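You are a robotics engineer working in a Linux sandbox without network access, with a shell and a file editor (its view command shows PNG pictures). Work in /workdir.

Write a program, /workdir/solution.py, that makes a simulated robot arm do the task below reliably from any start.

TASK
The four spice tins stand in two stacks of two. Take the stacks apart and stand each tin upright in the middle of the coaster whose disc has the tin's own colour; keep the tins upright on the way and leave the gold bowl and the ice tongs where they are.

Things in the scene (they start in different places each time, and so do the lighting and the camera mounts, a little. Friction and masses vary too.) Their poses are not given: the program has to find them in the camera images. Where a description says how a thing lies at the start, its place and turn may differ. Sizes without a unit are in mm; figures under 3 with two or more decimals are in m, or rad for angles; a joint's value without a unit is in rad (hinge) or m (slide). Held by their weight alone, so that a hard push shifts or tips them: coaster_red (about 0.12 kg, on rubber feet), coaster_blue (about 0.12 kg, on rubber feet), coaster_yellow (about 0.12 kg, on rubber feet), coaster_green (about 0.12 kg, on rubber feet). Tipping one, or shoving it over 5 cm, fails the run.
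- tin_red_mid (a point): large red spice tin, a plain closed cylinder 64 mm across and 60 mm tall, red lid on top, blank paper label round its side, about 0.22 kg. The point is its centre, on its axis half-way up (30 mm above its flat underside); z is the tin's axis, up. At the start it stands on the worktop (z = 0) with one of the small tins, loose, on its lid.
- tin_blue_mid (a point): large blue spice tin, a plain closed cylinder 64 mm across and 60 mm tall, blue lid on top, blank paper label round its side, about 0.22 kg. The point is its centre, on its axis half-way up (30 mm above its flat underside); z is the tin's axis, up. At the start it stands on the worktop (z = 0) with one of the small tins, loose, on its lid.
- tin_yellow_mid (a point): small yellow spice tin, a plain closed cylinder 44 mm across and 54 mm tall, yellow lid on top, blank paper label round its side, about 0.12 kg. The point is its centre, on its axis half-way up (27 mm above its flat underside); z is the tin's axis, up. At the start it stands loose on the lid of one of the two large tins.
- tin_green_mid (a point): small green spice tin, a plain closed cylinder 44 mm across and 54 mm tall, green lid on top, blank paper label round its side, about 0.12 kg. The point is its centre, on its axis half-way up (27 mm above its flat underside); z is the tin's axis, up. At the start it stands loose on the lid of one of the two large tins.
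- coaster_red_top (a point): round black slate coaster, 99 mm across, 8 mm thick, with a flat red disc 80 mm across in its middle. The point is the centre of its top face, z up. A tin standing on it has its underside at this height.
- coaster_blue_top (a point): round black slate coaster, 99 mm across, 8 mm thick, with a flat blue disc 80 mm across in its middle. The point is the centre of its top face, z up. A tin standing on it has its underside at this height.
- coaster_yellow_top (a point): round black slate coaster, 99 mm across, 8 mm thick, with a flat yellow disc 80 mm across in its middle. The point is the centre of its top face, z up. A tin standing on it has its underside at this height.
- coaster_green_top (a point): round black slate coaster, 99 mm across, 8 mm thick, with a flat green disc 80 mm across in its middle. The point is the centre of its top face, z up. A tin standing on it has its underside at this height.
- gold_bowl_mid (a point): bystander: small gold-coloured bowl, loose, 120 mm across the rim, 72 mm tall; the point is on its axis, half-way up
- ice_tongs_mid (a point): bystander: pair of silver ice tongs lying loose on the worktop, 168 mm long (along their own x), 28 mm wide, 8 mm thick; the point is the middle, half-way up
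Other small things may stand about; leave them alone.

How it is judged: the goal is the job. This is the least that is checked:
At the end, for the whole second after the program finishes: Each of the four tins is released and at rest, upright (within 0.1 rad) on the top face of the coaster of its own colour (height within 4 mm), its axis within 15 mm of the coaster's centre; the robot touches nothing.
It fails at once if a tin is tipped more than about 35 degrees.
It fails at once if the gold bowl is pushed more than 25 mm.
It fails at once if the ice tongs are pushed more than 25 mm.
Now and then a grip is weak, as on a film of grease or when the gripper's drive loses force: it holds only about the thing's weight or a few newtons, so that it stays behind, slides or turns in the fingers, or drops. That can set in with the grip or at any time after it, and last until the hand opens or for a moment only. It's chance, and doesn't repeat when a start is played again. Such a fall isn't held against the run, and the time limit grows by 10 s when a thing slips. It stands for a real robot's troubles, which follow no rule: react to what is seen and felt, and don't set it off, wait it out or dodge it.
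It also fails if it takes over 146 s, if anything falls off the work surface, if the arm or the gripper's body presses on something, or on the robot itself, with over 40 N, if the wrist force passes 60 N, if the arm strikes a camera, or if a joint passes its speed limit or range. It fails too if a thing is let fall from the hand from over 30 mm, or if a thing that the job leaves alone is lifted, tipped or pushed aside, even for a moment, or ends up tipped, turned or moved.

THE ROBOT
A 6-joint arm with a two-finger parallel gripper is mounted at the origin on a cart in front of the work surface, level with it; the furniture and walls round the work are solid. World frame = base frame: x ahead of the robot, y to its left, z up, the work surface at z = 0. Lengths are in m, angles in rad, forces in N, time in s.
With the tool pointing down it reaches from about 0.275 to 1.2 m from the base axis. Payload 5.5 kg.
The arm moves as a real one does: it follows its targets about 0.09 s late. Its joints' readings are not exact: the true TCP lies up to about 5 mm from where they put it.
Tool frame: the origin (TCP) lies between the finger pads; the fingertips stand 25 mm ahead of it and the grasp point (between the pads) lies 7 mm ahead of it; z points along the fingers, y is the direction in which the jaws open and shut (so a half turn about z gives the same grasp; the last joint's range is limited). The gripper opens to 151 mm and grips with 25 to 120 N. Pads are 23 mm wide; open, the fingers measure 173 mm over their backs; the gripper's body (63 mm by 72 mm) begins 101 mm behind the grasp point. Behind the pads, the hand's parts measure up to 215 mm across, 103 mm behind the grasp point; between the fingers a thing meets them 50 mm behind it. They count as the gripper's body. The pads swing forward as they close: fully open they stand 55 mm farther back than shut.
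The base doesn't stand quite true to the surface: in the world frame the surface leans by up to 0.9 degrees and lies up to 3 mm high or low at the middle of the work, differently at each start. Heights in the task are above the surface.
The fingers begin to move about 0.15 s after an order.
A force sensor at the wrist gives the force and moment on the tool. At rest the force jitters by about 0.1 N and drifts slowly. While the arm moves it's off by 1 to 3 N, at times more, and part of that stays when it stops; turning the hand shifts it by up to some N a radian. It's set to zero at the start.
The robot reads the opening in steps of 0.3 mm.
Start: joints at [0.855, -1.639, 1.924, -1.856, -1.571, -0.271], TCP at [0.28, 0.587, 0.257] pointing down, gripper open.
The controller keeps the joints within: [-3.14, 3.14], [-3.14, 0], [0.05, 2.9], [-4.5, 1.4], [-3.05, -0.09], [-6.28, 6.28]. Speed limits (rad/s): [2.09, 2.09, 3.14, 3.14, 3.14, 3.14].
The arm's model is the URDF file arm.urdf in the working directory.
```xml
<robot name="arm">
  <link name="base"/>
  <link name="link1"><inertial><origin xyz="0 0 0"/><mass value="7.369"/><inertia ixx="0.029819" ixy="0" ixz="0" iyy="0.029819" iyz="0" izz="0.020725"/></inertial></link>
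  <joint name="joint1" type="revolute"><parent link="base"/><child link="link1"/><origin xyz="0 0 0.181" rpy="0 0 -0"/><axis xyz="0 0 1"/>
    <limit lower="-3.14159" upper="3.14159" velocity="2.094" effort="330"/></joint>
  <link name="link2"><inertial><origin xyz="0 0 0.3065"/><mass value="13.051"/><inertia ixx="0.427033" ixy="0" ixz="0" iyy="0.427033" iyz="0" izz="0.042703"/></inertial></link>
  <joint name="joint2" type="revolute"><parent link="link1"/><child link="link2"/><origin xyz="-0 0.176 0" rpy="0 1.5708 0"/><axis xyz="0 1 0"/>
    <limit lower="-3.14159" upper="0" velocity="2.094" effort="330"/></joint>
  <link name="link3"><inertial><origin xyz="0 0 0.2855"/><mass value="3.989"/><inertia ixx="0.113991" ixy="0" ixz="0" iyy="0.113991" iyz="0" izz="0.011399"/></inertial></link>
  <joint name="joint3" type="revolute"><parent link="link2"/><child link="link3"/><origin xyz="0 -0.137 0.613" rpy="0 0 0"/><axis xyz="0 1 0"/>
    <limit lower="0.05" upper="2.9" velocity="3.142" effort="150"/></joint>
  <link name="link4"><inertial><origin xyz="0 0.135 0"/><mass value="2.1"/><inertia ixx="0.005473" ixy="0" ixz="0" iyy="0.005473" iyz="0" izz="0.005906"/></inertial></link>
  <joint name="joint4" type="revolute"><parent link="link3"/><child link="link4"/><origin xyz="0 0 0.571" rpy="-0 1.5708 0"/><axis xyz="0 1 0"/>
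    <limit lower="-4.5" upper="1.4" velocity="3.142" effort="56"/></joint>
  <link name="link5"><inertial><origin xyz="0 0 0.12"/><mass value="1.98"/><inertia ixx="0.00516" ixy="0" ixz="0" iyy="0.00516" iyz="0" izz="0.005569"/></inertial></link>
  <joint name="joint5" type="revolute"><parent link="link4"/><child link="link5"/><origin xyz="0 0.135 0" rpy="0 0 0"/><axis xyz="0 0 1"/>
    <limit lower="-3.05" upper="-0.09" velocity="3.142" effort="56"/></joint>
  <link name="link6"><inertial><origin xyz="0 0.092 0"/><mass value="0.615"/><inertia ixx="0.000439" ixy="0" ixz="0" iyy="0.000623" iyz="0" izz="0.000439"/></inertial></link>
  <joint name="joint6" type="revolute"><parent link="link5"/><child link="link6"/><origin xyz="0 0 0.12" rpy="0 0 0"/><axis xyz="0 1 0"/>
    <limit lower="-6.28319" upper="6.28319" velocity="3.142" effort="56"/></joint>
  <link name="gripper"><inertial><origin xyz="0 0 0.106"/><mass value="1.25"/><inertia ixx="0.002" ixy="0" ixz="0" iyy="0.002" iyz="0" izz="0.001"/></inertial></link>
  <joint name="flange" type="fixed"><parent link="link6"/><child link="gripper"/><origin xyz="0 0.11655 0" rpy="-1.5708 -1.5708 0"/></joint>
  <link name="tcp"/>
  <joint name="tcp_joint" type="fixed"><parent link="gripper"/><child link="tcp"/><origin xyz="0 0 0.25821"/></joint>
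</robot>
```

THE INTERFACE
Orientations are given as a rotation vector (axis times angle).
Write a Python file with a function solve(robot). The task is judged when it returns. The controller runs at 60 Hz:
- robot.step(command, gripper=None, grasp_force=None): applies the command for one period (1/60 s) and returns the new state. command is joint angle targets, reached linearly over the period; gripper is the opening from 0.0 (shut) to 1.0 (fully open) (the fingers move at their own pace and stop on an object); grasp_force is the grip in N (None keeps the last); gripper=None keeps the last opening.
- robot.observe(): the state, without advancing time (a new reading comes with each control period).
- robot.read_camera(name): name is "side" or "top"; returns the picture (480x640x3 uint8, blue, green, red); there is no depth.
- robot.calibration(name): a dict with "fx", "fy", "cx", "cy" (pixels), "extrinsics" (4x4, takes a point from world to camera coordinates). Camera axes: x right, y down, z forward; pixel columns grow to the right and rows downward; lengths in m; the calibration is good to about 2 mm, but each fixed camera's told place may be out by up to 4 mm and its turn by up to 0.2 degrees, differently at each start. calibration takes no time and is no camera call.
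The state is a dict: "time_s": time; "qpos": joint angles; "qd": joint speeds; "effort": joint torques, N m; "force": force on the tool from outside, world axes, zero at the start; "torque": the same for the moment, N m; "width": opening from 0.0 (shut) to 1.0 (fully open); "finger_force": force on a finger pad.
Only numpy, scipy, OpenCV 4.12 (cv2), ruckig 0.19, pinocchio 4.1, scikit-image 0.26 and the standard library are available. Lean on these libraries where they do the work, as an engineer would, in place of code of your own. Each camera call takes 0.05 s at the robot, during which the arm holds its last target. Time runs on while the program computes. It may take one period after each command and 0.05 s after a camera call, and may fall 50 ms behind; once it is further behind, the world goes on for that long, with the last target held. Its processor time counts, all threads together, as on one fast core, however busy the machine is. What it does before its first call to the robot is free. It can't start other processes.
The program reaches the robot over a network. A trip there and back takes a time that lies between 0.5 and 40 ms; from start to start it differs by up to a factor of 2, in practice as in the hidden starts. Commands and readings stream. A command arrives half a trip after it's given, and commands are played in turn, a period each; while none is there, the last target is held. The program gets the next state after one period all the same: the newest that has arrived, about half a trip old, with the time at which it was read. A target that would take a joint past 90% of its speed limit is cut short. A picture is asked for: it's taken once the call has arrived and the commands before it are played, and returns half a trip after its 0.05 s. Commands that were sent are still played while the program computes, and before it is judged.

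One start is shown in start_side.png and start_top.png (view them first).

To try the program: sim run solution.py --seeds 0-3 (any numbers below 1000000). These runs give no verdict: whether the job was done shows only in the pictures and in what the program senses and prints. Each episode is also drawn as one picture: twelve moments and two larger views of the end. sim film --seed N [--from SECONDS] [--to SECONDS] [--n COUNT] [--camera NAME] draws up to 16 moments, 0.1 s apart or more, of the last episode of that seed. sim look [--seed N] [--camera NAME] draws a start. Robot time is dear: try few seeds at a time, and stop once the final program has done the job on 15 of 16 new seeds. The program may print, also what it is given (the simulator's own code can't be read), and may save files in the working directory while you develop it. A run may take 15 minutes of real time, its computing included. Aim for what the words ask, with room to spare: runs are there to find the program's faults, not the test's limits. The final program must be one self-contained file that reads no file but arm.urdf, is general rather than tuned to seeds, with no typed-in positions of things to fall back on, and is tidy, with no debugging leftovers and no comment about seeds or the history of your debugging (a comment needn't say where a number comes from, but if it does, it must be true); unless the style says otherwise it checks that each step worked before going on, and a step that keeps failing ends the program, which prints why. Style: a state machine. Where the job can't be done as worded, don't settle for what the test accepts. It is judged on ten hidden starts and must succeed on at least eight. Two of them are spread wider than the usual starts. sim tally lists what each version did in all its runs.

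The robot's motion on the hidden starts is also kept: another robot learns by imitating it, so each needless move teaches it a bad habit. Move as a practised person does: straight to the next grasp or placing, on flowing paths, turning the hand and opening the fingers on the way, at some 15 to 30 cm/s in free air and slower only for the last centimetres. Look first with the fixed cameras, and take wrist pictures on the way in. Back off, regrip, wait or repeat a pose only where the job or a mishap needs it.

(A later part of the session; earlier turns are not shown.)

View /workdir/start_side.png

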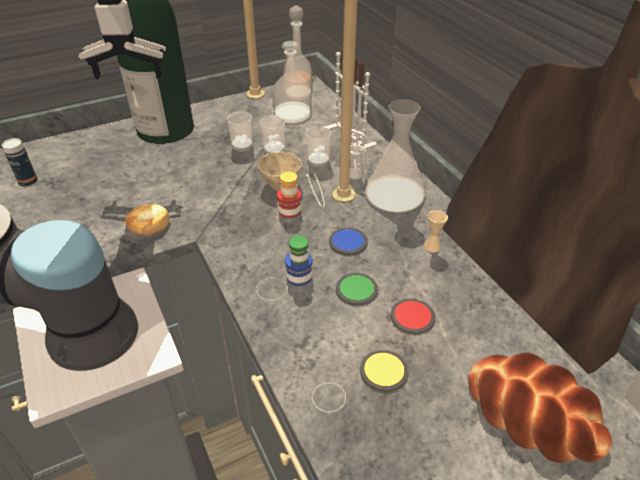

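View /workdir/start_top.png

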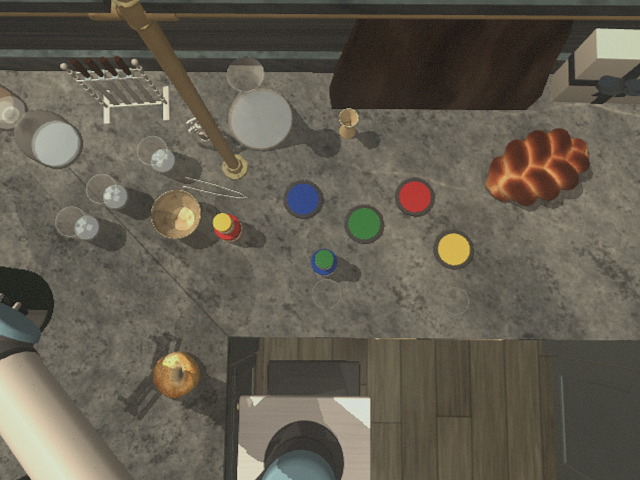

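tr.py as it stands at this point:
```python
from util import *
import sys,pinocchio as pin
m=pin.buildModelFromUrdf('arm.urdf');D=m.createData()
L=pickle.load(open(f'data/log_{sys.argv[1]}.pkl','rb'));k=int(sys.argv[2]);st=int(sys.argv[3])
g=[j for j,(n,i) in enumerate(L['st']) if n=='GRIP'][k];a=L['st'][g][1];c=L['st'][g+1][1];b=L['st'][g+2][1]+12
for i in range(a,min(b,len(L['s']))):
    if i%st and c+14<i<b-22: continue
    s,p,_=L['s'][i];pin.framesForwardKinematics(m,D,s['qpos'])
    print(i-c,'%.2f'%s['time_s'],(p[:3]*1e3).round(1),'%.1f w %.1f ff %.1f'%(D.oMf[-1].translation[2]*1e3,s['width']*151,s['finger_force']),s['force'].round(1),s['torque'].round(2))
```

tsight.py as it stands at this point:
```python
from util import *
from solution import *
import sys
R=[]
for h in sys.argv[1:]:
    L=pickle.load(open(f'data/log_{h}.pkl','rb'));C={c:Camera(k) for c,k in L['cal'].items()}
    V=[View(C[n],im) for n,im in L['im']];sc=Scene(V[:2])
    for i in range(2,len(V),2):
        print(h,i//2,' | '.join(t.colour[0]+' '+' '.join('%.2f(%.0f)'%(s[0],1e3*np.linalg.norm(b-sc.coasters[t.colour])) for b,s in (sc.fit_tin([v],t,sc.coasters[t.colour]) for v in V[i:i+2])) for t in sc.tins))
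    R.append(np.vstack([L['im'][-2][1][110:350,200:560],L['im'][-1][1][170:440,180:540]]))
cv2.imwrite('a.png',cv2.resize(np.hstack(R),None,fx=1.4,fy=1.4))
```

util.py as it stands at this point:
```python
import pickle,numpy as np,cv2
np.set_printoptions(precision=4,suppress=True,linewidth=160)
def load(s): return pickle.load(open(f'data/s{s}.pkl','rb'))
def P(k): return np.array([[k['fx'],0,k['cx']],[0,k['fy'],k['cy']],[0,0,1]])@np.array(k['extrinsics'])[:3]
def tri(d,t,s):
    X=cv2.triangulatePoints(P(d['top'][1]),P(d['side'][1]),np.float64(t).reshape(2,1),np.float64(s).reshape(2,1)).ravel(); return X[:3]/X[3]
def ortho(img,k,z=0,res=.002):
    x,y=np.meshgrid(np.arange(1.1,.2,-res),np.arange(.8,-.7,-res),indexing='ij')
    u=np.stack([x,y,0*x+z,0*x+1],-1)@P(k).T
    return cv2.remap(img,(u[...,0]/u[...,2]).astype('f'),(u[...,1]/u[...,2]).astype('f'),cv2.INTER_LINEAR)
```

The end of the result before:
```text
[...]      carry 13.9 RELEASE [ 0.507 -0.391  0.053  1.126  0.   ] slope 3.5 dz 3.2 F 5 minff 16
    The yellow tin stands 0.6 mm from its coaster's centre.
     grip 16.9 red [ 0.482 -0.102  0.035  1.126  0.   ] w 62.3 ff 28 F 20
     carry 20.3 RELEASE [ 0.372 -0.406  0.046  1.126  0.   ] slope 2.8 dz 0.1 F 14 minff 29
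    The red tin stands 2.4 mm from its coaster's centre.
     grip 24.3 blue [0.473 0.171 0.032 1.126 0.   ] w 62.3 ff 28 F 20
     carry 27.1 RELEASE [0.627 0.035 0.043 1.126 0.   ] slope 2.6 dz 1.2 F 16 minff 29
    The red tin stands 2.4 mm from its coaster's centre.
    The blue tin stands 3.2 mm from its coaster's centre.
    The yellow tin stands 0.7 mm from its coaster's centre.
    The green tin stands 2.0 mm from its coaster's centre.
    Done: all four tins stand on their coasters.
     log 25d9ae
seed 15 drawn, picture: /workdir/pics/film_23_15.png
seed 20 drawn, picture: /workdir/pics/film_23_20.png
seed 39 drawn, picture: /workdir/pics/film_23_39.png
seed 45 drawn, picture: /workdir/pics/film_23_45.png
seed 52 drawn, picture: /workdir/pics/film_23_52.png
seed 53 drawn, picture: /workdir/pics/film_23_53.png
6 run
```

```bash
cd /workdir; python3 tr.py 563d16 1 1 | awk 'NR>20'; python3 tr.py 6d57ef 1 2 | awk 'NR>20'; python3 tsight.py 916431; python3 -c "
from util import *
L=pickle.load(open('data/log_916431.pkl','rb'));M=pickle.load(open('data/log_6d57ef.pkl','rb'))
cv2.imwrite('a.png',np.vstack([np.hstack([L['im'][8][1],L['im'][9][1]]),np.hstack([M['im'][4][1],M['im'][5][1]])]));print(M['st'])"
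```

View /workdir/a.png

```text
7 10.34 [481.7 162.7  43.8] 41.9 w 62.3 ff 31.6 [ 0.3 -0.9  1.7] [-0.38 -0.14  0.03]
8 10.36 [481.7 162.7  44.9] 42.0 w 62.3 ff 32.5 [ 0.1  0.2 -2.5] [ 0.03 -0.09 -0.01]
9 10.38 [481.7 162.7  46.3] 42.1 w 62.3 ff 32.5 [-0.1  0.3 -3.1] [ 0.01  0.01 -0.  ]
10 10.39 [481.7 162.7  47.9] 42.4 w 62.3 ff 31.9 [-0.8 -0.1 -1.2] [-0.08  0.05  0.01]
11 10.41 [481.7 162.7  49.8] 42.9 w 62.3 ff 32.4 [-0.1  0.  -3. ] [-0.02 -0.03  0.  ]
12 10.43 [481.7 162.7  51.9] 43.5 w 62.3 ff 32.4 [ 0.4  0.1 -3.7] [-0.    0.01 -0.  ]
13 10.44 [481.7 162.7  54.3] 44.4 w 62.3 ff 32.5 [-0.2  0.  -3.5] [ 0.    0.01 -0.01]
14 10.46 [481.7 162.7  56.9] 45.5 w 62.3 ff 32.5 [-0.2 -0.3 -3.6] [0.   0.01 0.  ]
15 10.47 [481.7 162.6  59.7] 46.9 w 62.3 ff 32.5 [-0.   0.1 -3.4] [-0.01  0.01 -0.  ]
16 10.49 [481.7 162.5  62.6] 48.5 w 62.1 ff 32.5 [-0.2  0.5 -3.4] [0.01 0.01 0.01]
17 10.51 [481.8 162.4  65.6] 50.4 w 62.1 ff 32.5 [-0.1 -0.2 -2.3] [0.02 0.   0.01]
18 10.53 [481.8 162.3  68.7] 52.5 w 62.1 ff 32.5 [-0.3  0.1 -3.3] [ 0.   -0.01 -0.  ]
19 10.54 [481.8 162.   71.8] 54.9 w 62.1 ff 32.8 [-0.6  0.2 -4.4] [ 0.02  0.01 -0.01]
20 10.56 [481.9 161.7  74.8] 57.4 w 62.1 ff 32.6 [-0.3  0.9 -3.1] [ 0.04  0.04 -0.  ]
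21 10.57 [481.9 161.3  77.7] 60.1 w 62.1 ff 32.6 [-0.3  0.8 -2.6] [ 0.04  0.03 -0.  ]
22 10.59 [482.  160.7  80.4] 62.9 w 62.1 ff 32.6 [-0.3  1.4 -2. ] [ 0.07  0.01 -0.01]
23 10.61 [482.1 160.   82.9] 65.8 w 62.1 ff 32.6 [-0.6  1.1 -2.4] [ 0.09 -0.    0.  ]
24 10.62 [482.2 159.2  85.2] 68.8 w 62.1 ff 32.6 [-0.6  0.8 -3.1] [0.11 0.01 0.  ]
25 10.64 [482.4 158.2  87.2] 71.7 w 62.1 ff 32.6 [-0.   1.6 -2.5] [ 0.14  0.02 -0.  ]
26 10.66 [482.6 157.   89. ] 74.6 w 62.1 ff 32.6 [-0.4  1.8 -2. ] [ 0.14  0.02 -0.  ]
27 10.68 [482.8 155.7  90.5] 77.4 w 62.1 ff 32.6 [-0.   0.9 -1.6] [ 0.17  0.02 -0.02]
28 10.69 [483.  154.2  91.9] 80.0 w 62.1 ff 32.6 [ 0.5  1.  -1.2] [ 0.19  0.01 -0.  ]
29 10.71 [483.3 152.4  93.2] 82.5 w 62.1 ff 32.6 [ 0.6  1.1 -0.7] [ 0.21  0.01 -0.01]
30 10.72 [483.6 150.4  94.3] 84.7 w 62.1 ff 32.6 [ 0.3  1.4 -0.4] [ 0.23 -0.   -0.01]
31 10.74 [483.9 148.   95.3] 86.7 w 62.1 ff 32.6 [ 0.   1.1 -0.8] [ 0.24 -0.   -0.01]
32 10.76 [484.4 145.3  96.3] 88.5 w 62.1 ff 32.6 [ 0.5  1.3 -0.5] [ 0.29  0.02 -0.  ]
33 10.78 [484.8 142.4  97.1] 90.2 w 62.1 ff 32.6 [ 0.1  1.8 -0.8] [ 0.33  0.02 -0.  ]
34 10.79 [485.3 139.1  97.9] 91.7 w 62.1 ff 32.6 [ 0.1  1.9 -1. ] [ 0.36  0.03 -0.  ]
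35 10.81 [485.9 135.6  98.5] 93.0 w 62.1 ff 32.6 [ 0.5  1.8 -0.7] [ 0.39  0.05 -0.01]
36 10.82 [486.6 131.8  99.1] 94.1 w 62.1 ff 32.6 [ 0.1  2.  -0.9] [0.4  0.06 0.  ]
37 10.84 [487.3 127.8  99.7] 95.2 w 62.1 ff 32.6 [ 0.3  2.3 -0.2] [0.41 0.06 0.  ]
38 10.86 [488.1 123.6 100.1] 96.1 w 62.1 ff 32.6 [ 0.   2.2 -1.9] [ 0.41  0.08 -0.01]
39 10.88 [489.  119.2 100.6] 96.9 w 62.1 ff 32.6 [ 0.4  1.9 -2. ] [0.39 0.08 0.01]
40 10.89 [490.  114.7 100.9] 97.7 w 62.1 ff 32.6 [ 0.3  2.  -2.4] [ 0.39  0.1  -0.01]
41 10.91 [491.1 110.2 101.2] 98.3 w 62.1 ff 32.6 [-0.1  2.  -2.6] [0.35 0.1  0.  ]
42 10.93 [492.2 105.7 101.5] 99.0 w 62.1 ff 32.6 [ 0.2  1.4 -2.4] [ 0.32  0.12 -0.01]
43 10.94 [493.4 101.2 101.7] 99.5 w 62.1 ff 32.6 [-0.8  1.4 -2.1] [ 0.25  0.12 -0.  ]
44 10.96 [494.7  96.7 101.9] 100.0 w 62.1 ff 32.6 [-1.1  1.4 -2.6] [0.2  0.11 0.01]
45 10.97 [496.1  92.3 102.1] 100.4 w 62.1 ff 32.6 [-1.9  1.5 -3.3] [0.13 0.12 0.  ]
46 10.99 [497.6  87.9 102.2] 100.7 w 62.1 ff 32.6 [-0.3  2.3 -3.1] [ 0.07  0.12 -0.01]
47 11.01 [499.1  83.5 102.3] 101.0 w 62.1 ff 32.6 [-0.3  2.3 -2.9] [0.05 0.11 0.  ]
48 11.03 [500.8  79.1 102.4] 101.3 w 62.1 ff 32.6 [-0.9  1.8 -2.9] [0.01 0.12 0.01]
49 11.04 [502.5  74.8 102.5] 101.5 w 62.1 ff 32.6 [-0.4  1.3 -2.8] [-0.01  0.11  0.  ]
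50 11.06 [504.3  70.5 102.6] 101.7 w 62.1 ff 32.6 [-1.   1.6 -2.6] [-0.03  0.13 -0.  ]
51 11.07 [506.2  66.2 102.7] 101.9 w 62.1 ff 32.6 [-1.5  0.9 -2.1] [-0.04  0.11 -0.01]
52 11.09 [508.2  62.  102.7] 102.0 w 62.1 ff 32.6 [-2.   0.4 -2.7] [-0.05  0.1   0.  ]
53 11.11 [510.3  57.8 102.8] 102.1 w 62.1 ff 32.6 [-1.4  0.2 -2.6] [-0.07  0.14 -0.  ]
54 11.12 [512.5  53.7 102.9] 102.2 w 62.1 ff 32.6 [-1.8  1.  -2.6] [-0.05  0.14  0.01]
55 11.14 [514.8  49.6 102.9] 102.3 w 62.1 ff 32.6 [-1.2  0.8 -1.7] [-0.08  0.14  0.  ]
56 11.16 [517.1  45.6 103. ] 102.4 w 62.1 ff 32.6 [-1.1  1.4 -0.9] [-0.07  0.14 -0.  ]
57 11.18 [519.6  41.6 103.1] 102.5 w 62.1 ff 32.6 [-0.9  0.6 -1.1] [-0.08  0.14 -0.01]
58 11.19 [522.1  37.7 103.1] 102.6 w 62.1 ff 32.6 [-0.5  1.  -0.7] [-0.07  0.13 -0.01]
59 11.21 [524.7  33.8 103.2] 102.6 w 62.1 ff 32.6 [-0.8  1.4 -0.7] [-0.09  0.14  0.  ]
60 11.22 [527.3  30.  103.3] 102.7 w 62.1 ff 32.6 [-0.9  1.1 -1.1] [-0.08  0.13 -0.  ]
61 11.24 [530.   26.1 103.3] 102.8 w 62.1 ff 32.6 [-0.2  1.3 -0.8] [-0.08  0.11 -0.  ]
62 11.26 [532.7  22.3 103.4] 102.9 w 62.1 ff 32.6 [ 0.3  0.7 -1. ] [-0.08  0.11 -0.  ]
63 11.28 [535.5  18.6 103.5] 102.9 w 62.1 ff 32.6 [ 0.6  1.6 -1.6] [-0.08  0.1  -0.  ]
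64 11.29 [538.3  14.9 103.5] 103.0 w 62.1 ff 32.6 [-0.  -0.1 -1.8] [-0.08  0.09  0.  ]
65 11.31 [541.1  11.2 103.6] 103.1 w 62.1 ff 32.6 [-0.2 -0.2 -1.5] [-0.06  0.09  0.  ]
66 11.32 [544.    7.5 103.7] 103.1 w 62.1 ff 32.6 [-0.7  0.  -2.4] [-0.06  0.07 -0.  ]
67 11.34 [546.9   3.8 103.7] 103.2 w 62.1 ff 32.6 [-0.4 -0.1 -1.4] [-0.05  0.07 -0.  ]
68 11.36 [549.8   0.2 103.8] 103.3 w 62.1 ff 32.6 [-0.1 -0.4 -2.5] [-0.06  0.07  0.  ]
69 11.38 [552.8  -3.4 103.9] 103.4 w 62.1 ff 32.6 [-0.  -1.4 -2.5] [-0.05  0.06 -0.  ]
70 11.39 [555.8  -7.  103.9] 103.4 w 62.1 ff 32.6 [ 0.8 -0.8 -2.9] [-0.05  0.05  0.  ]
71 11.41 [558.7 -10.6 104. ] 103.5 w 62.1 ff 32.6 [ 0.3 -0.8 -2.7] [-0.06  0.06  0.  ]
72 11.43 [561.7 -14.1 104.1] 103.6 w 62.1 ff 32.6 [ 0.7 -0.2 -1.9] [-0.06  0.04 -0.  ]
73 11.44 [564.8 -17.7 104.1] 103.6 w 62.1 ff 32.6 [ 0.6 -1.3 -2.2] [-0.04  0.03 -0.  ]
74 11.46 [567.8 -21.3 104.2] 103.7 w 62.1 ff 32.6 [-0.2 -0.9 -2.2] [-0.04  0.03 -0.  ]
75 11.47 [570.8 -24.8 104.3] 103.8 w 62.1 ff 32.6 [ 0.7 -0.3 -2.3] [-0.04  0.02  0.  ]
76 11.49 [573.8 -28.4 104.3] 103.8 w 62.1 ff 32.6 [ 0.2 -0.8 -1.9] [-0.04  0.03 -0.  ]
77 11.51 [576.9 -31.9 104.4] 103.9 w 62.1 ff 32.6 [ 0.3 -1.  -0.7] [-0.03  0.02 -0.  ]
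78 11.53 [579.9 -35.5 104.5] 104.0 w 62.1 ff 32.6 [ 0.9 -0.1 -1.8] [-0.02  0.01  0.  ]
79 11.54 [582.9 -39.  104.5] 104.0 w 62.1 ff 32.6 [ 0.6  1.4 -1.6] [-0.03  0.   -0.01]
80 11.56 [585.9 -42.6 104.6] 104.1 w 62.1 ff 32.6 [ 0.8  1.1 -0.7] [-0.03  0.01  0.01]
81 11.57 [588.9 -46.2 104.7] 104.1 w 62.1 ff 32.6 [ 0.6  0.4 -0.3] [-0.01 -0.01  0.01]
82 11.59 [591.9 -49.7 104.7] 104.2 w 62.1 ff 32.6 [ 0.6  0.5 -0.8] [-0.01 -0.01  0.  ]
83 11.61 [594.9 -53.3 104.8] 104.3 w 62.1 ff 32.6 [ 1.3  0.3 -1.4] [-0.01 -0.01 -0.  ]
84 11.62 [597.9 -56.9 104.8] 104.4 w 62.1 ff 32.6 [ 0.5  0.5 -1.5] [-0.   -0.01 -0.01]
85 11.64 [600.8 -60.6 104.9] 104.4 w 62.1 ff 32.6 [-0.   0.4 -1.7] [-0.01 -0.01 -0.01]
86 11.66 [603.8 -64.2 104.9] 104.5 w 62.1 ff 32.6 [-1.3 -1.  -1.9] [-0.   -0.02 -0.  ]
87 11.68 [606.7 -67.8 104.9] 104.5 w 62.1 ff 32.6 [-0.4 -1.3 -1.6] [-0.01 -0.03 -0.01]
88 11.69 [609.6 -71.4 104.9] 104.6 w 62.1 ff 32.6 [ 0.6 -0.4 -1.7] [-0.   -0.01 -0.01]
89 11.71 [612.5 -75.1 104.8] 104.6 w 62.1 ff 32.6 [-0.5 -0.5 -1.9] [-0.01 -0.01 -0.  ]
90 11.72 [615.4 -78.7 104.7] 104.7 w 62.1 ff 32.6 [-0.6 -1.5 -1.7] [-0.01 -0.02 -0.  ]
91 11.74 [618.3 -82.4 104.6] 104.7 w 62.1 ff 32.6 [-0.6 -0.5 -1.3] [ 0.    0.   -0.01]
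92 11.76 [621.2 -86.  104.5] 104.7 w 62.1 ff 32.6 [ 0.5 -0.5 -0.7] [ 0.01 -0.03 -0.01]
93 11.78 [624.  -89.6 104.3] 104.7 w 62.1 ff 32.6 [ 0.1 -0.  -1.7] [-0.   -0.02 -0.01]
94 11.79 [626.7 -93.1 104. ] 104.6 w 62.1 ff 32.6 [ 1.8 -1.2 -1.8] [-0.01 -0.02 -0.  ]
95 11.81 [629.3 -96.5 103.7] 104.6 w 62.1 ff 32.6 [ 0.5 -0.9 -2. ] [-0.02 -0.02 -0.  ]
96 11.82 [631.8 -99.7 103.2] 104.5 w 62.1 ff 32.6 [ 0.4 -0.  -1. ] [-0.04 -0.04 -0.01]
97 11.84 [ 634.1 -102.7  102.8] 104.4 w 62.1 ff 32.6 [ 0.4 -0.3 -0.9] [-0.09 -0.07  0.  ]
98 11.86 [ 636.2 -105.4  102.2] 104.2 w 62.1 ff 32.6 [ 0.1 -0.7 -1.4] [-0.13 -0.11  0.  ]
99 11.88 [ 638.1 -108.   101.6] 104.0 w 62.1 ff 32.6 [ 1.5 -1.4 -2.3] [-0.17 -0.14 -0.  ]
100 11.89 [ 639.9 -110.3  100.8] 103.7 w 62.1 ff 32.6 [ 0.7 -1.8 -1.4] [-0.22 -0.18 -0.  ]
101 11.91 [ 641.5 -112.4  100. ] 103.4 w 62.1 ff 32.6 [-0.4 -1.7 -1.6] [-0.25 -0.2   0.  ]
102 11.93 [ 643.  -114.3   99. ] 102.9 w 62.1 ff 32.6 [ 0.  -1.7 -2.7] [-0.28 -0.23 -0.  ]
103 11.94 [ 644.2 -115.9   98. ] 102.4 w 62.1 ff 32.6 [ 0.3 -1.8 -2.1] [-0.31 -0.24 -0.  ]
104 11.96 [ 645.3 -117.4   96.8] 101.9 w 62.1 ff 32.6 [ 0.3 -1.3 -1.3] [-0.34 -0.24 -0.  ]
105 11.97 [ 646.2 -118.6   95.5] 101.2 w 62.1 ff 32.6 [ 0.1 -1.7 -0.6] [-0.34 -0.26  0.01]
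106 11.99 [ 647.  -119.6   94. ] 100.4 w 62.1 ff 32.6 [-0.1 -2.5 -0.9] [-0.36 -0.26 -0.  ]
107 12.01 [ 647.7 -120.5   92.4] 99.5 w 62.1 ff 32.6 [ 0.4 -2.2 -1.1] [-0.35 -0.27 -0.01]
108 12.03 [ 648.2 -121.2   90.6] 98.6 w 62.1 ff 32.6 [-0.2 -1.2 -0.7] [-0.34 -0.25  0.  ]
109 12.04 [ 648.7 -121.8   88.9] 97.4 w 62.1 ff 32.6 [ 0.5 -1.4 -0.8] [-0.33 -0.24 -0.  ]
110 12.06 [ 649.1 -122.3   87.2] 96.2 w 62.1 ff 32.6 [ 0.9 -1.1 -0.7] [-0.31 -0.22 -0.  ]
111 12.07 [ 649.3 -122.6   85.6] 94.9 w 62.1 ff 32.6 [ 0.4 -1.1 -1. ] [-0.29 -0.22  0.01]
112 12.09 [ 649.5 -122.9   84.2] 93.4 w 62.1 ff 32.6 [ 0.8 -1.  -1.3] [-0.27 -0.21  0.  ]
113 12.11 [ 649.6 -123.1   83. ] 91.9 w 62.1 ff 32.6 [ 0.5 -1.3 -1.5] [-0.26 -0.21 -0.  ]
114 12.12 [ 649.7 -123.2   82. ] 90.2 w 62.1 ff 32.6 [ 0.9 -1.6 -2.6] [-0.24 -0.2   0.  ]
115 12.14 [ 649.8 -123.3   81. ] 88.6 w 62.1 ff 32.6 [ 0.7 -1.5 -2.9] [-0.21 -0.17  0.  ]
116 12.16 [ 649.9 -123.4   80.2] 87.1 w 62.1 ff 32.6 [ 0.8 -1.3 -3.1] [-0.18 -0.12 -0.01]
117 12.18 [ 649.9 -123.5   79.5] 85.7 w 62.1 ff 32.6 [ 0.3 -1.1 -2.9] [-0.14 -0.09 -0.  ]
118 12.19 [ 650.  -123.5   78.8] 84.3 w 62.1 ff 32.6 [ 0.4 -1.1 -2.6] [-0.11 -0.08 -0.  ]
119 12.21 [ 650.  -123.6   78.1] 83.0 w 62.1 ff 32.6 [ 0.4 -1.2 -2.6] [-0.09 -0.05 -0.01]
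120 12.22 [ 650.1 -123.6   77.4] 81.9 w 62.1 ff 32.6 [ 0.1 -0.9 -2.7] [-0.06 -0.03 -0.01]
121 12.24 [ 650.1 -123.7   76.8] 80.9 w 62.1 ff 32.6 [ 0.6 -0.4 -2.5] [-0.05 -0.03 -0.  ]
122 12.26 [ 650.1 -123.7   76.1] 80.0 w 62.1 ff 32.6 [ 0.3 -0.1 -2.9] [-0.04 -0.01 -0.  ]
123 12.28 [ 650.2 -123.8   75.4] 79.2 w 62.1 ff 32.6 [-0.2 -0.1 -2.7] [-0.03 -0.01 -0.  ]
124 12.29 [ 650.2 -123.8   74.8] 78.4 w 62.1 ff 32.6 [-0.2 -0.  -2.5] [-0.03  0.   -0.01]
125 12.31 [ 650.2 -123.8   74.1] 77.7 w 62.1 ff 32.6 [-0.5 -0.3 -1.9] [-0.04 -0.01 -0.01]
126 12.32 [ 650.2 -123.9   73.4] 77.0 w 62.1 ff 32.6 [-0.8 -0.1 -1.8] [-0.02 -0.01 -0.  ]
127 12.34 [ 650.3 -123.9   72.8] 76.3 w 62.1 ff 32.6 [-0.4 -0.  -2. ] [-0.01 -0.01 -0.01]
128 12.36 [ 650.3 -123.9   72.1] 75.7 w 62.1 ff 32.6 [-0.  0. -2.] [-0.02 -0.02  0.  ]
129 12.38 [ 650.3 -123.9   71.4] 75.0 w 62.1 ff 32.6 [ 0.3 -0.4 -2.1] [-0.02 -0.01 -0.  ]
130 12.39 [ 650.3 -124.    70.8] 74.4 w 62.1 ff 32.6 [ 0.3  0.  -1.4] [-0.02 -0.01  0.01]
131 12.41 [ 650.3 -124.    70.1] 73.7 w 62.1 ff 32.6 [ 0.5 -0.5 -1.5] [-0.02 -0.01 -0.01]
132 12.43 [ 650.3 -124.    69.4] 73.1 w 62.1 ff 32.6 [ 0.1 -0.1 -1.6] [-0.02 -0.01 -0.01]
133 12.44 [ 650.4 -124.    68.8] 72.4 w 62.1 ff 32.6 [ 0.1  0.3 -2. ] [-0.01 -0.   -0.  ]
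134 12.46 [ 650.4 -124.    68.1] 71.8 w 62.1 ff 32.6 [-0.1  0.3 -2.1] [-0.01 -0.   -0.  ]
135 12.47 [ 650.4 -124.    67.4] 71.1 w 62.1 ff 32.6 [ 0.3 -0.1 -1.9] [-0.01 -0.01 -0.  ]
136 12.49 [ 650.4 -124.    66.8] 70.4 w 62.1 ff 32.6 [ 0.1  0.  -2.3] [-0.01 -0.01 -0.  ]
137 12.51 [ 650.4 -124.1   66.1] 69.7 w 62.1 ff 32.6 [-0.3 -0.3 -2.2] [-0.02 -0.01 -0.01]
138 12.53 [ 650.4 -124.1   65.4] 69.1 w 62.1 ff 32.6 [ 0.3 -0.7 -2.1] [-0.01 -0.01 -0.01]
139 12.54 [ 650.4 -124.1   64.8] 68.4 w 62.1 ff 32.6 [ 0.2 -0.5 -2. ] [-0.01 -0.01  0.01]
140 12.56 [ 650.4 -124.1   64.1] 67.8 w 62.1 ff 32.6 [ 0.4 -0.2 -1.6] [-0.   -0.   -0.01]
141 12.57 [ 650.4 -124.1   63.4] 67.1 w 62.1 ff 32.6 [-0.3  0.1 -1.6] [-0.01 -0.01  0.  ]
142 12.59 [ 650.4 -124.1   62.8] 66.4 w 62.1 ff 32.6 [-0.2  0.1 -2.1] [-0.01 -0.   -0.01]
143 12.61 [ 650.4 -124.1   62.1] 65.8 w 62.1 ff 32.6 [-0.2 -0.  -2.2] [-0.01 -0.01 -0.  ]
144 12.62 [ 650.4 -124.1   61.4] 65.1 w 62.1 ff 32.6 [-0.2 -0.1 -2.1] [-0.02 -0.   -0.01]
145 12.64 [ 650.4 -124.1   60.8] 64.4 w 62.1 ff 32.6 [-0.  -0.  -2.3] [-0.01 -0.   -0.  ]
146 12.66 [ 650.4 -124.1   60.1] 63.8 w 62.1 ff 32.6 [ 0.3  0.2 -2.3] [-0.01 -0.01 -0.01]
147 12.68 [ 650.4 -124.1   59.4] 63.1 w 62.1 ff 32.6 [ 0.3  0.5 -2.5] [-0.01 -0.01 -0.01]
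148 12.69 [ 650.5 -124.1   58.8] 62.5 w 62.1 ff 32.6 [-0.1 -0.  -2.1] [-0.01  0.    0.  ]
149 12.71 [ 650.5 -124.1   58.1] 61.8 w 62.1 ff 32.6 [ 0.6  0.  -2.4] [-0.01  0.   -0.01]
150 12.72 [ 650.5 -124.1   57.4] 61.1 w 62.1 ff 32.6 [ 0.7  0.3 -2. ] [-0.01 -0.   -0.  ]
151 12.74 [ 650.5 -124.1   56.8] 60.5 w 62.1 ff 32.6 [ 0.7  0.4 -2. ] [-0.01 -0.   -0.  ]
152 12.76 [ 650.5 -124.1   56.1] 59.8 w 62.1 ff 32.6 [ 0.3  0.5 -2.3] [-0.02 -0.01 -0.01]
153 12.78 [ 650.5 -124.2   55.4] 59.2 w 62.1 ff 35.3 [-11.    7.9  34.3] [3.32 4.58 0.01]
154 12.79 [ 650.4 -124.    59.2] 59.0 w 62.1 ff 37.3 [-22.5  11.7  54.8] [4.88 9.03 0.08]
155 12.81 [ 650.4 -124.    59.2] 58.8 w 62.1 ff 38.9 [-30.9  15.1  70.9] [ 6.57 12.43  0.12]
7 9.03 [454.5 148.3  42.9] 40.9 w 62.3 ff 31.5 [-0.3 -0.1  1.9] [-0.08  0.24  0.03]
8 9.04 [454.5 148.3  44. ] 41.0 w 62.3 ff 32.3 [ 0.1 -0.  -1.9] [-0.02 -0.03 -0.  ]
9 9.06 [454.5 148.3  45.4] 41.2 w 62.3 ff 32.3 [-0.  -0.1 -2.6] [-0.02  0.01 -0.01]
10 9.07 [454.5 148.3  47. ] 41.5 w 62.3 ff 32.3 [-0.   0.  -2.8] [-0.02  0.    0.01]
11 9.09 [454.5 148.3  48.9] 41.9 w 62.3 ff 32.3 [ 0.2 -0.3 -2.5] [-0.02  0.02 -0.  ]
12 9.11 [454.5 148.3  51.1] 42.6 w 62.3 ff 32.4 [-0.3 -0.9 -2.9] [-0.01  0.01  0.  ]
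13 9.12 [454.5 148.3  53.5] 43.5 w 62.6 ff 24.1 [-0.3 -1.  -2.8] [-0.03  0.04 -0.  ]
14 9.14 [454.5 148.2  56.1] 44.6 w 62.9 ff 15.8 [-0.2 -0.9 -2.6] [-0.02  0.03  0.01]
16 9.18 [454.4 148.1  61.7] 47.7 w 62.9 ff 12.0 [-0.  -0.1 -3.6] [-0.02  0.01 -0.03]
18 9.21 [454.4 147.9  67.8] 51.8 w 62.9 ff 10.7 [-0.6  0.1 -3. ] [-0.02 -0.04 -0.  ]
20 9.24 [454.2 147.3  73.9] 56.6 w 62.9 ff 9.8 [-0.8  0.7 -2.1] [0.06 0.1  0.01]
22 9.28 [453.9 146.3  79.5] 62.1 w 62.9 ff 8.9 [-0.4  1.3 -1.5] [ 0.1   0.14 -0.  ]
24 9.31 [453.5 144.8  84.3] 68.0 w 62.9 ff 8.0 [ 0.5  2.3 -1.1] [ 0.15  0.13 -0.  ]
26 9.34 [452.9 142.8  88. ] 73.8 w 62.9 ff 6.5 [-0.2  1.6  0.8] [ 0.2   0.13 -0.  ]
28 9.38 [452.2 140.   91. ] 79.3 w 62.9 ff 3.3 [-1.   1.9  2.2] [ 0.25  0.17 -0.01]
30 9.41 [451.1 136.3  93.4] 83.9 w 57.8 ff 0.0 [-0.4  2.1  1. ] [ 0.22  0.01 -0.  ]
32 9.44 [449.8 131.6  95.9] 87.8 w 49.5 ff 0.0 [0.4 1.1 1.1] [ 0.2  -0.07  0.  ]
34 9.47 [448.5 126.8  98.5] 90.9 w 41.3 ff 0.0 [1.4 1.2 0.2] [ 0.23 -0.08  0.01]
35 9.49 [447.9 124.5  99.7] 92.3 w 37.0 ff 0.0 [1.1 1.2 0.2] [ 0.18 -0.07 -0.01]
36 9.51 [447.4 122.4 100.8] 93.7 w 33.0 ff 0.0 [0.2 0.3 0.4] [ 0.12 -0.03 -0.  ]
37 9.53 [446.9 120.4 101.8] 95.0 w 28.8 ff 0.0 [-0.3  0.4 -0.2] [ 0.06 -0.01  0.01]
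38 9.54 [446.5 118.7 102.7] 96.2 w 24.5 ff 0.0 [ 0.3  0.5 -0.7] [-0.    0.01 -0.  ]
39 9.56 [446.1 117.2 103.5] 97.5 w 20.0 ff 0.0 [ 0.2  0.  -0.1] [-0.06  0.03  0.  ]
40 9.57 [445.8 116.  104.2] 98.6 w 15.7 ff 0.0 [ 0.3 -0.6  0. ] [-0.11  0.03 -0.01]
41 9.59 [445.6 115.1 104.7] 99.7 w 11.5 ff 0.0 [-0.1 -0.7 -0. ] [-0.16  0.06  0.  ]
42 9.61 [445.5 114.5 105.1] 100.8 w 7.2 ff 0.0 [ 0.5 -0.9 -0.2] [-0.21  0.06 -0.  ]
43 9.62 [445.4 114.2 105.3] 101.8 w 2.9 ff 0.0 [ 0.4 -1.2  0.2] [-0.26  0.07 -0.  ]
44 9.64 [445.4 114.2 105.4] 102.6 w 0.8 ff 0.0 [-0.3 -1.6  0. ] [-0.29  0.08  0.  ]
45 9.66 [445.4 114.2 105.4] 103.3 w 0.3 ff 0.0 [-0.6 -2.   0.6] [-0.32  0.08 -0.01]
46 9.68 [445.4 114.2 105.4] 104.0 w 0.0 ff 0.0 [-0.8 -2.1  1.3] [-0.34  0.08 -0.01]
47 9.69 [445.4 114.2 105.4] 104.5 w 0.0 ff 0.0 [-0.8 -1.9  0.8] [-0.29  0.07  0.  ]
48 9.71 [445.4 114.2 105.4] 104.8 w 0.0 ff 0.0 [-0.5 -1.3  0.7] [-0.23  0.05  0.  ]
49 9.72 [445.4 114.2 105.4] 105.1 w 0.0 ff 0.0 [-0.4 -1.   0.4] [-0.17  0.03 -0.  ]
50 9.74 [445.4 114.2 105.4] 105.3 w 0.0 ff 0.0 [-0.5 -0.6  0.4] [-0.14  0.02  0.  ]
51 9.76 [445.4 114.2 105.4] 105.4 w 0.0 ff 0.0 [-0.4 -0.3  0.4] [-0.09  0.02  0.01]
52 9.78 [445.4 114.2 105.4] 105.4 w 0.0 ff 0.0 [-0.1 -0.3  0.4] [-0.08  0.   -0.01]
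53 9.79 [445.4 114.2 105.4] 105.5 w 0.0 ff 0.0 [ 0.1 -0.   0.1] [-0.05  0.03  0.  ]
54 9.81 [445.4 114.2 105.4] 105.5 w 0.0 ff 0.0 [ 0.  -0.   0.4] [-0.04  0.01  0.01]
55 9.82 [445.4 114.2 105.4] 105.5 w 1.6 ff 0.0 [0.1 0.1 0.3] [-0.05  0.01 -0.01]
56 9.84 [445.4 114.2 105.4] 105.5 w 3.7 ff 0.0 [0.  0.2 0.3] [-0.03  0.01 -0.  ]
916431 1 r 0.00(5) 0.00(7) | b 0.00(2) 0.00(5) | y 0.00(0) 0.00(11) | g 0.20(1) 0.95(4)
916431 2 r 0.33(2) 0.95(4) | b 0.00(2) 0.00(5) | y 0.00(0) 0.00(11) | g 0.18(1) 0.95(4)
916431 3 r 0.27(2) 0.95(4) | b 0.00(2) 0.00(5) | y 0.05(3) 0.93(4) | g 0.17(1) 0.94(4)
916431 4 r 0.27(2) 0.95(4) | b 0.00(1) 0.74(2) | y 0.05(3) 0.94(4) | g 0.20(1) 0.95(4)
916431 5 r 0.27(2) 0.95(4) | b 0.00(0) 0.97(2) | y 0.05(3) 0.93(4) | g 0.18(1) 0.95(4)
916431 6 r 0.32(2) 0.95(4) | b 0.00(0) 0.97(2) | y 0.05(3) 0.93(4) | g 0.18(1) 0.95(4)
[('SURVEY', 0), ('CHOOSE', 0), ('REACH', 0), ('GRIP', 168), ('CARRY', 189), ('RELEASE', 352), ('CHOOSE', 366), ('REACH', 366), ('GRIP', 497), ('CARRY', 510), ('RECOVER', 555), ('CHOOSE', 599), ('REACH', 599), ('GRIP', 686), ('CARRY', 707), ('RELEASE', 898), ('CHOOSE', 912), ('REACH', 912), ('GRIP', 1087), ('CARRY', 1100), ('RELEASE', 1279), ('CHOOSE', 1293), ('REACH', 1293), ('GRIP', 1446), ('CARRY', 1460), ('RELEASE', 1734), ('CHOOSE', 1748), ('INSPECT', 1748)]
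```

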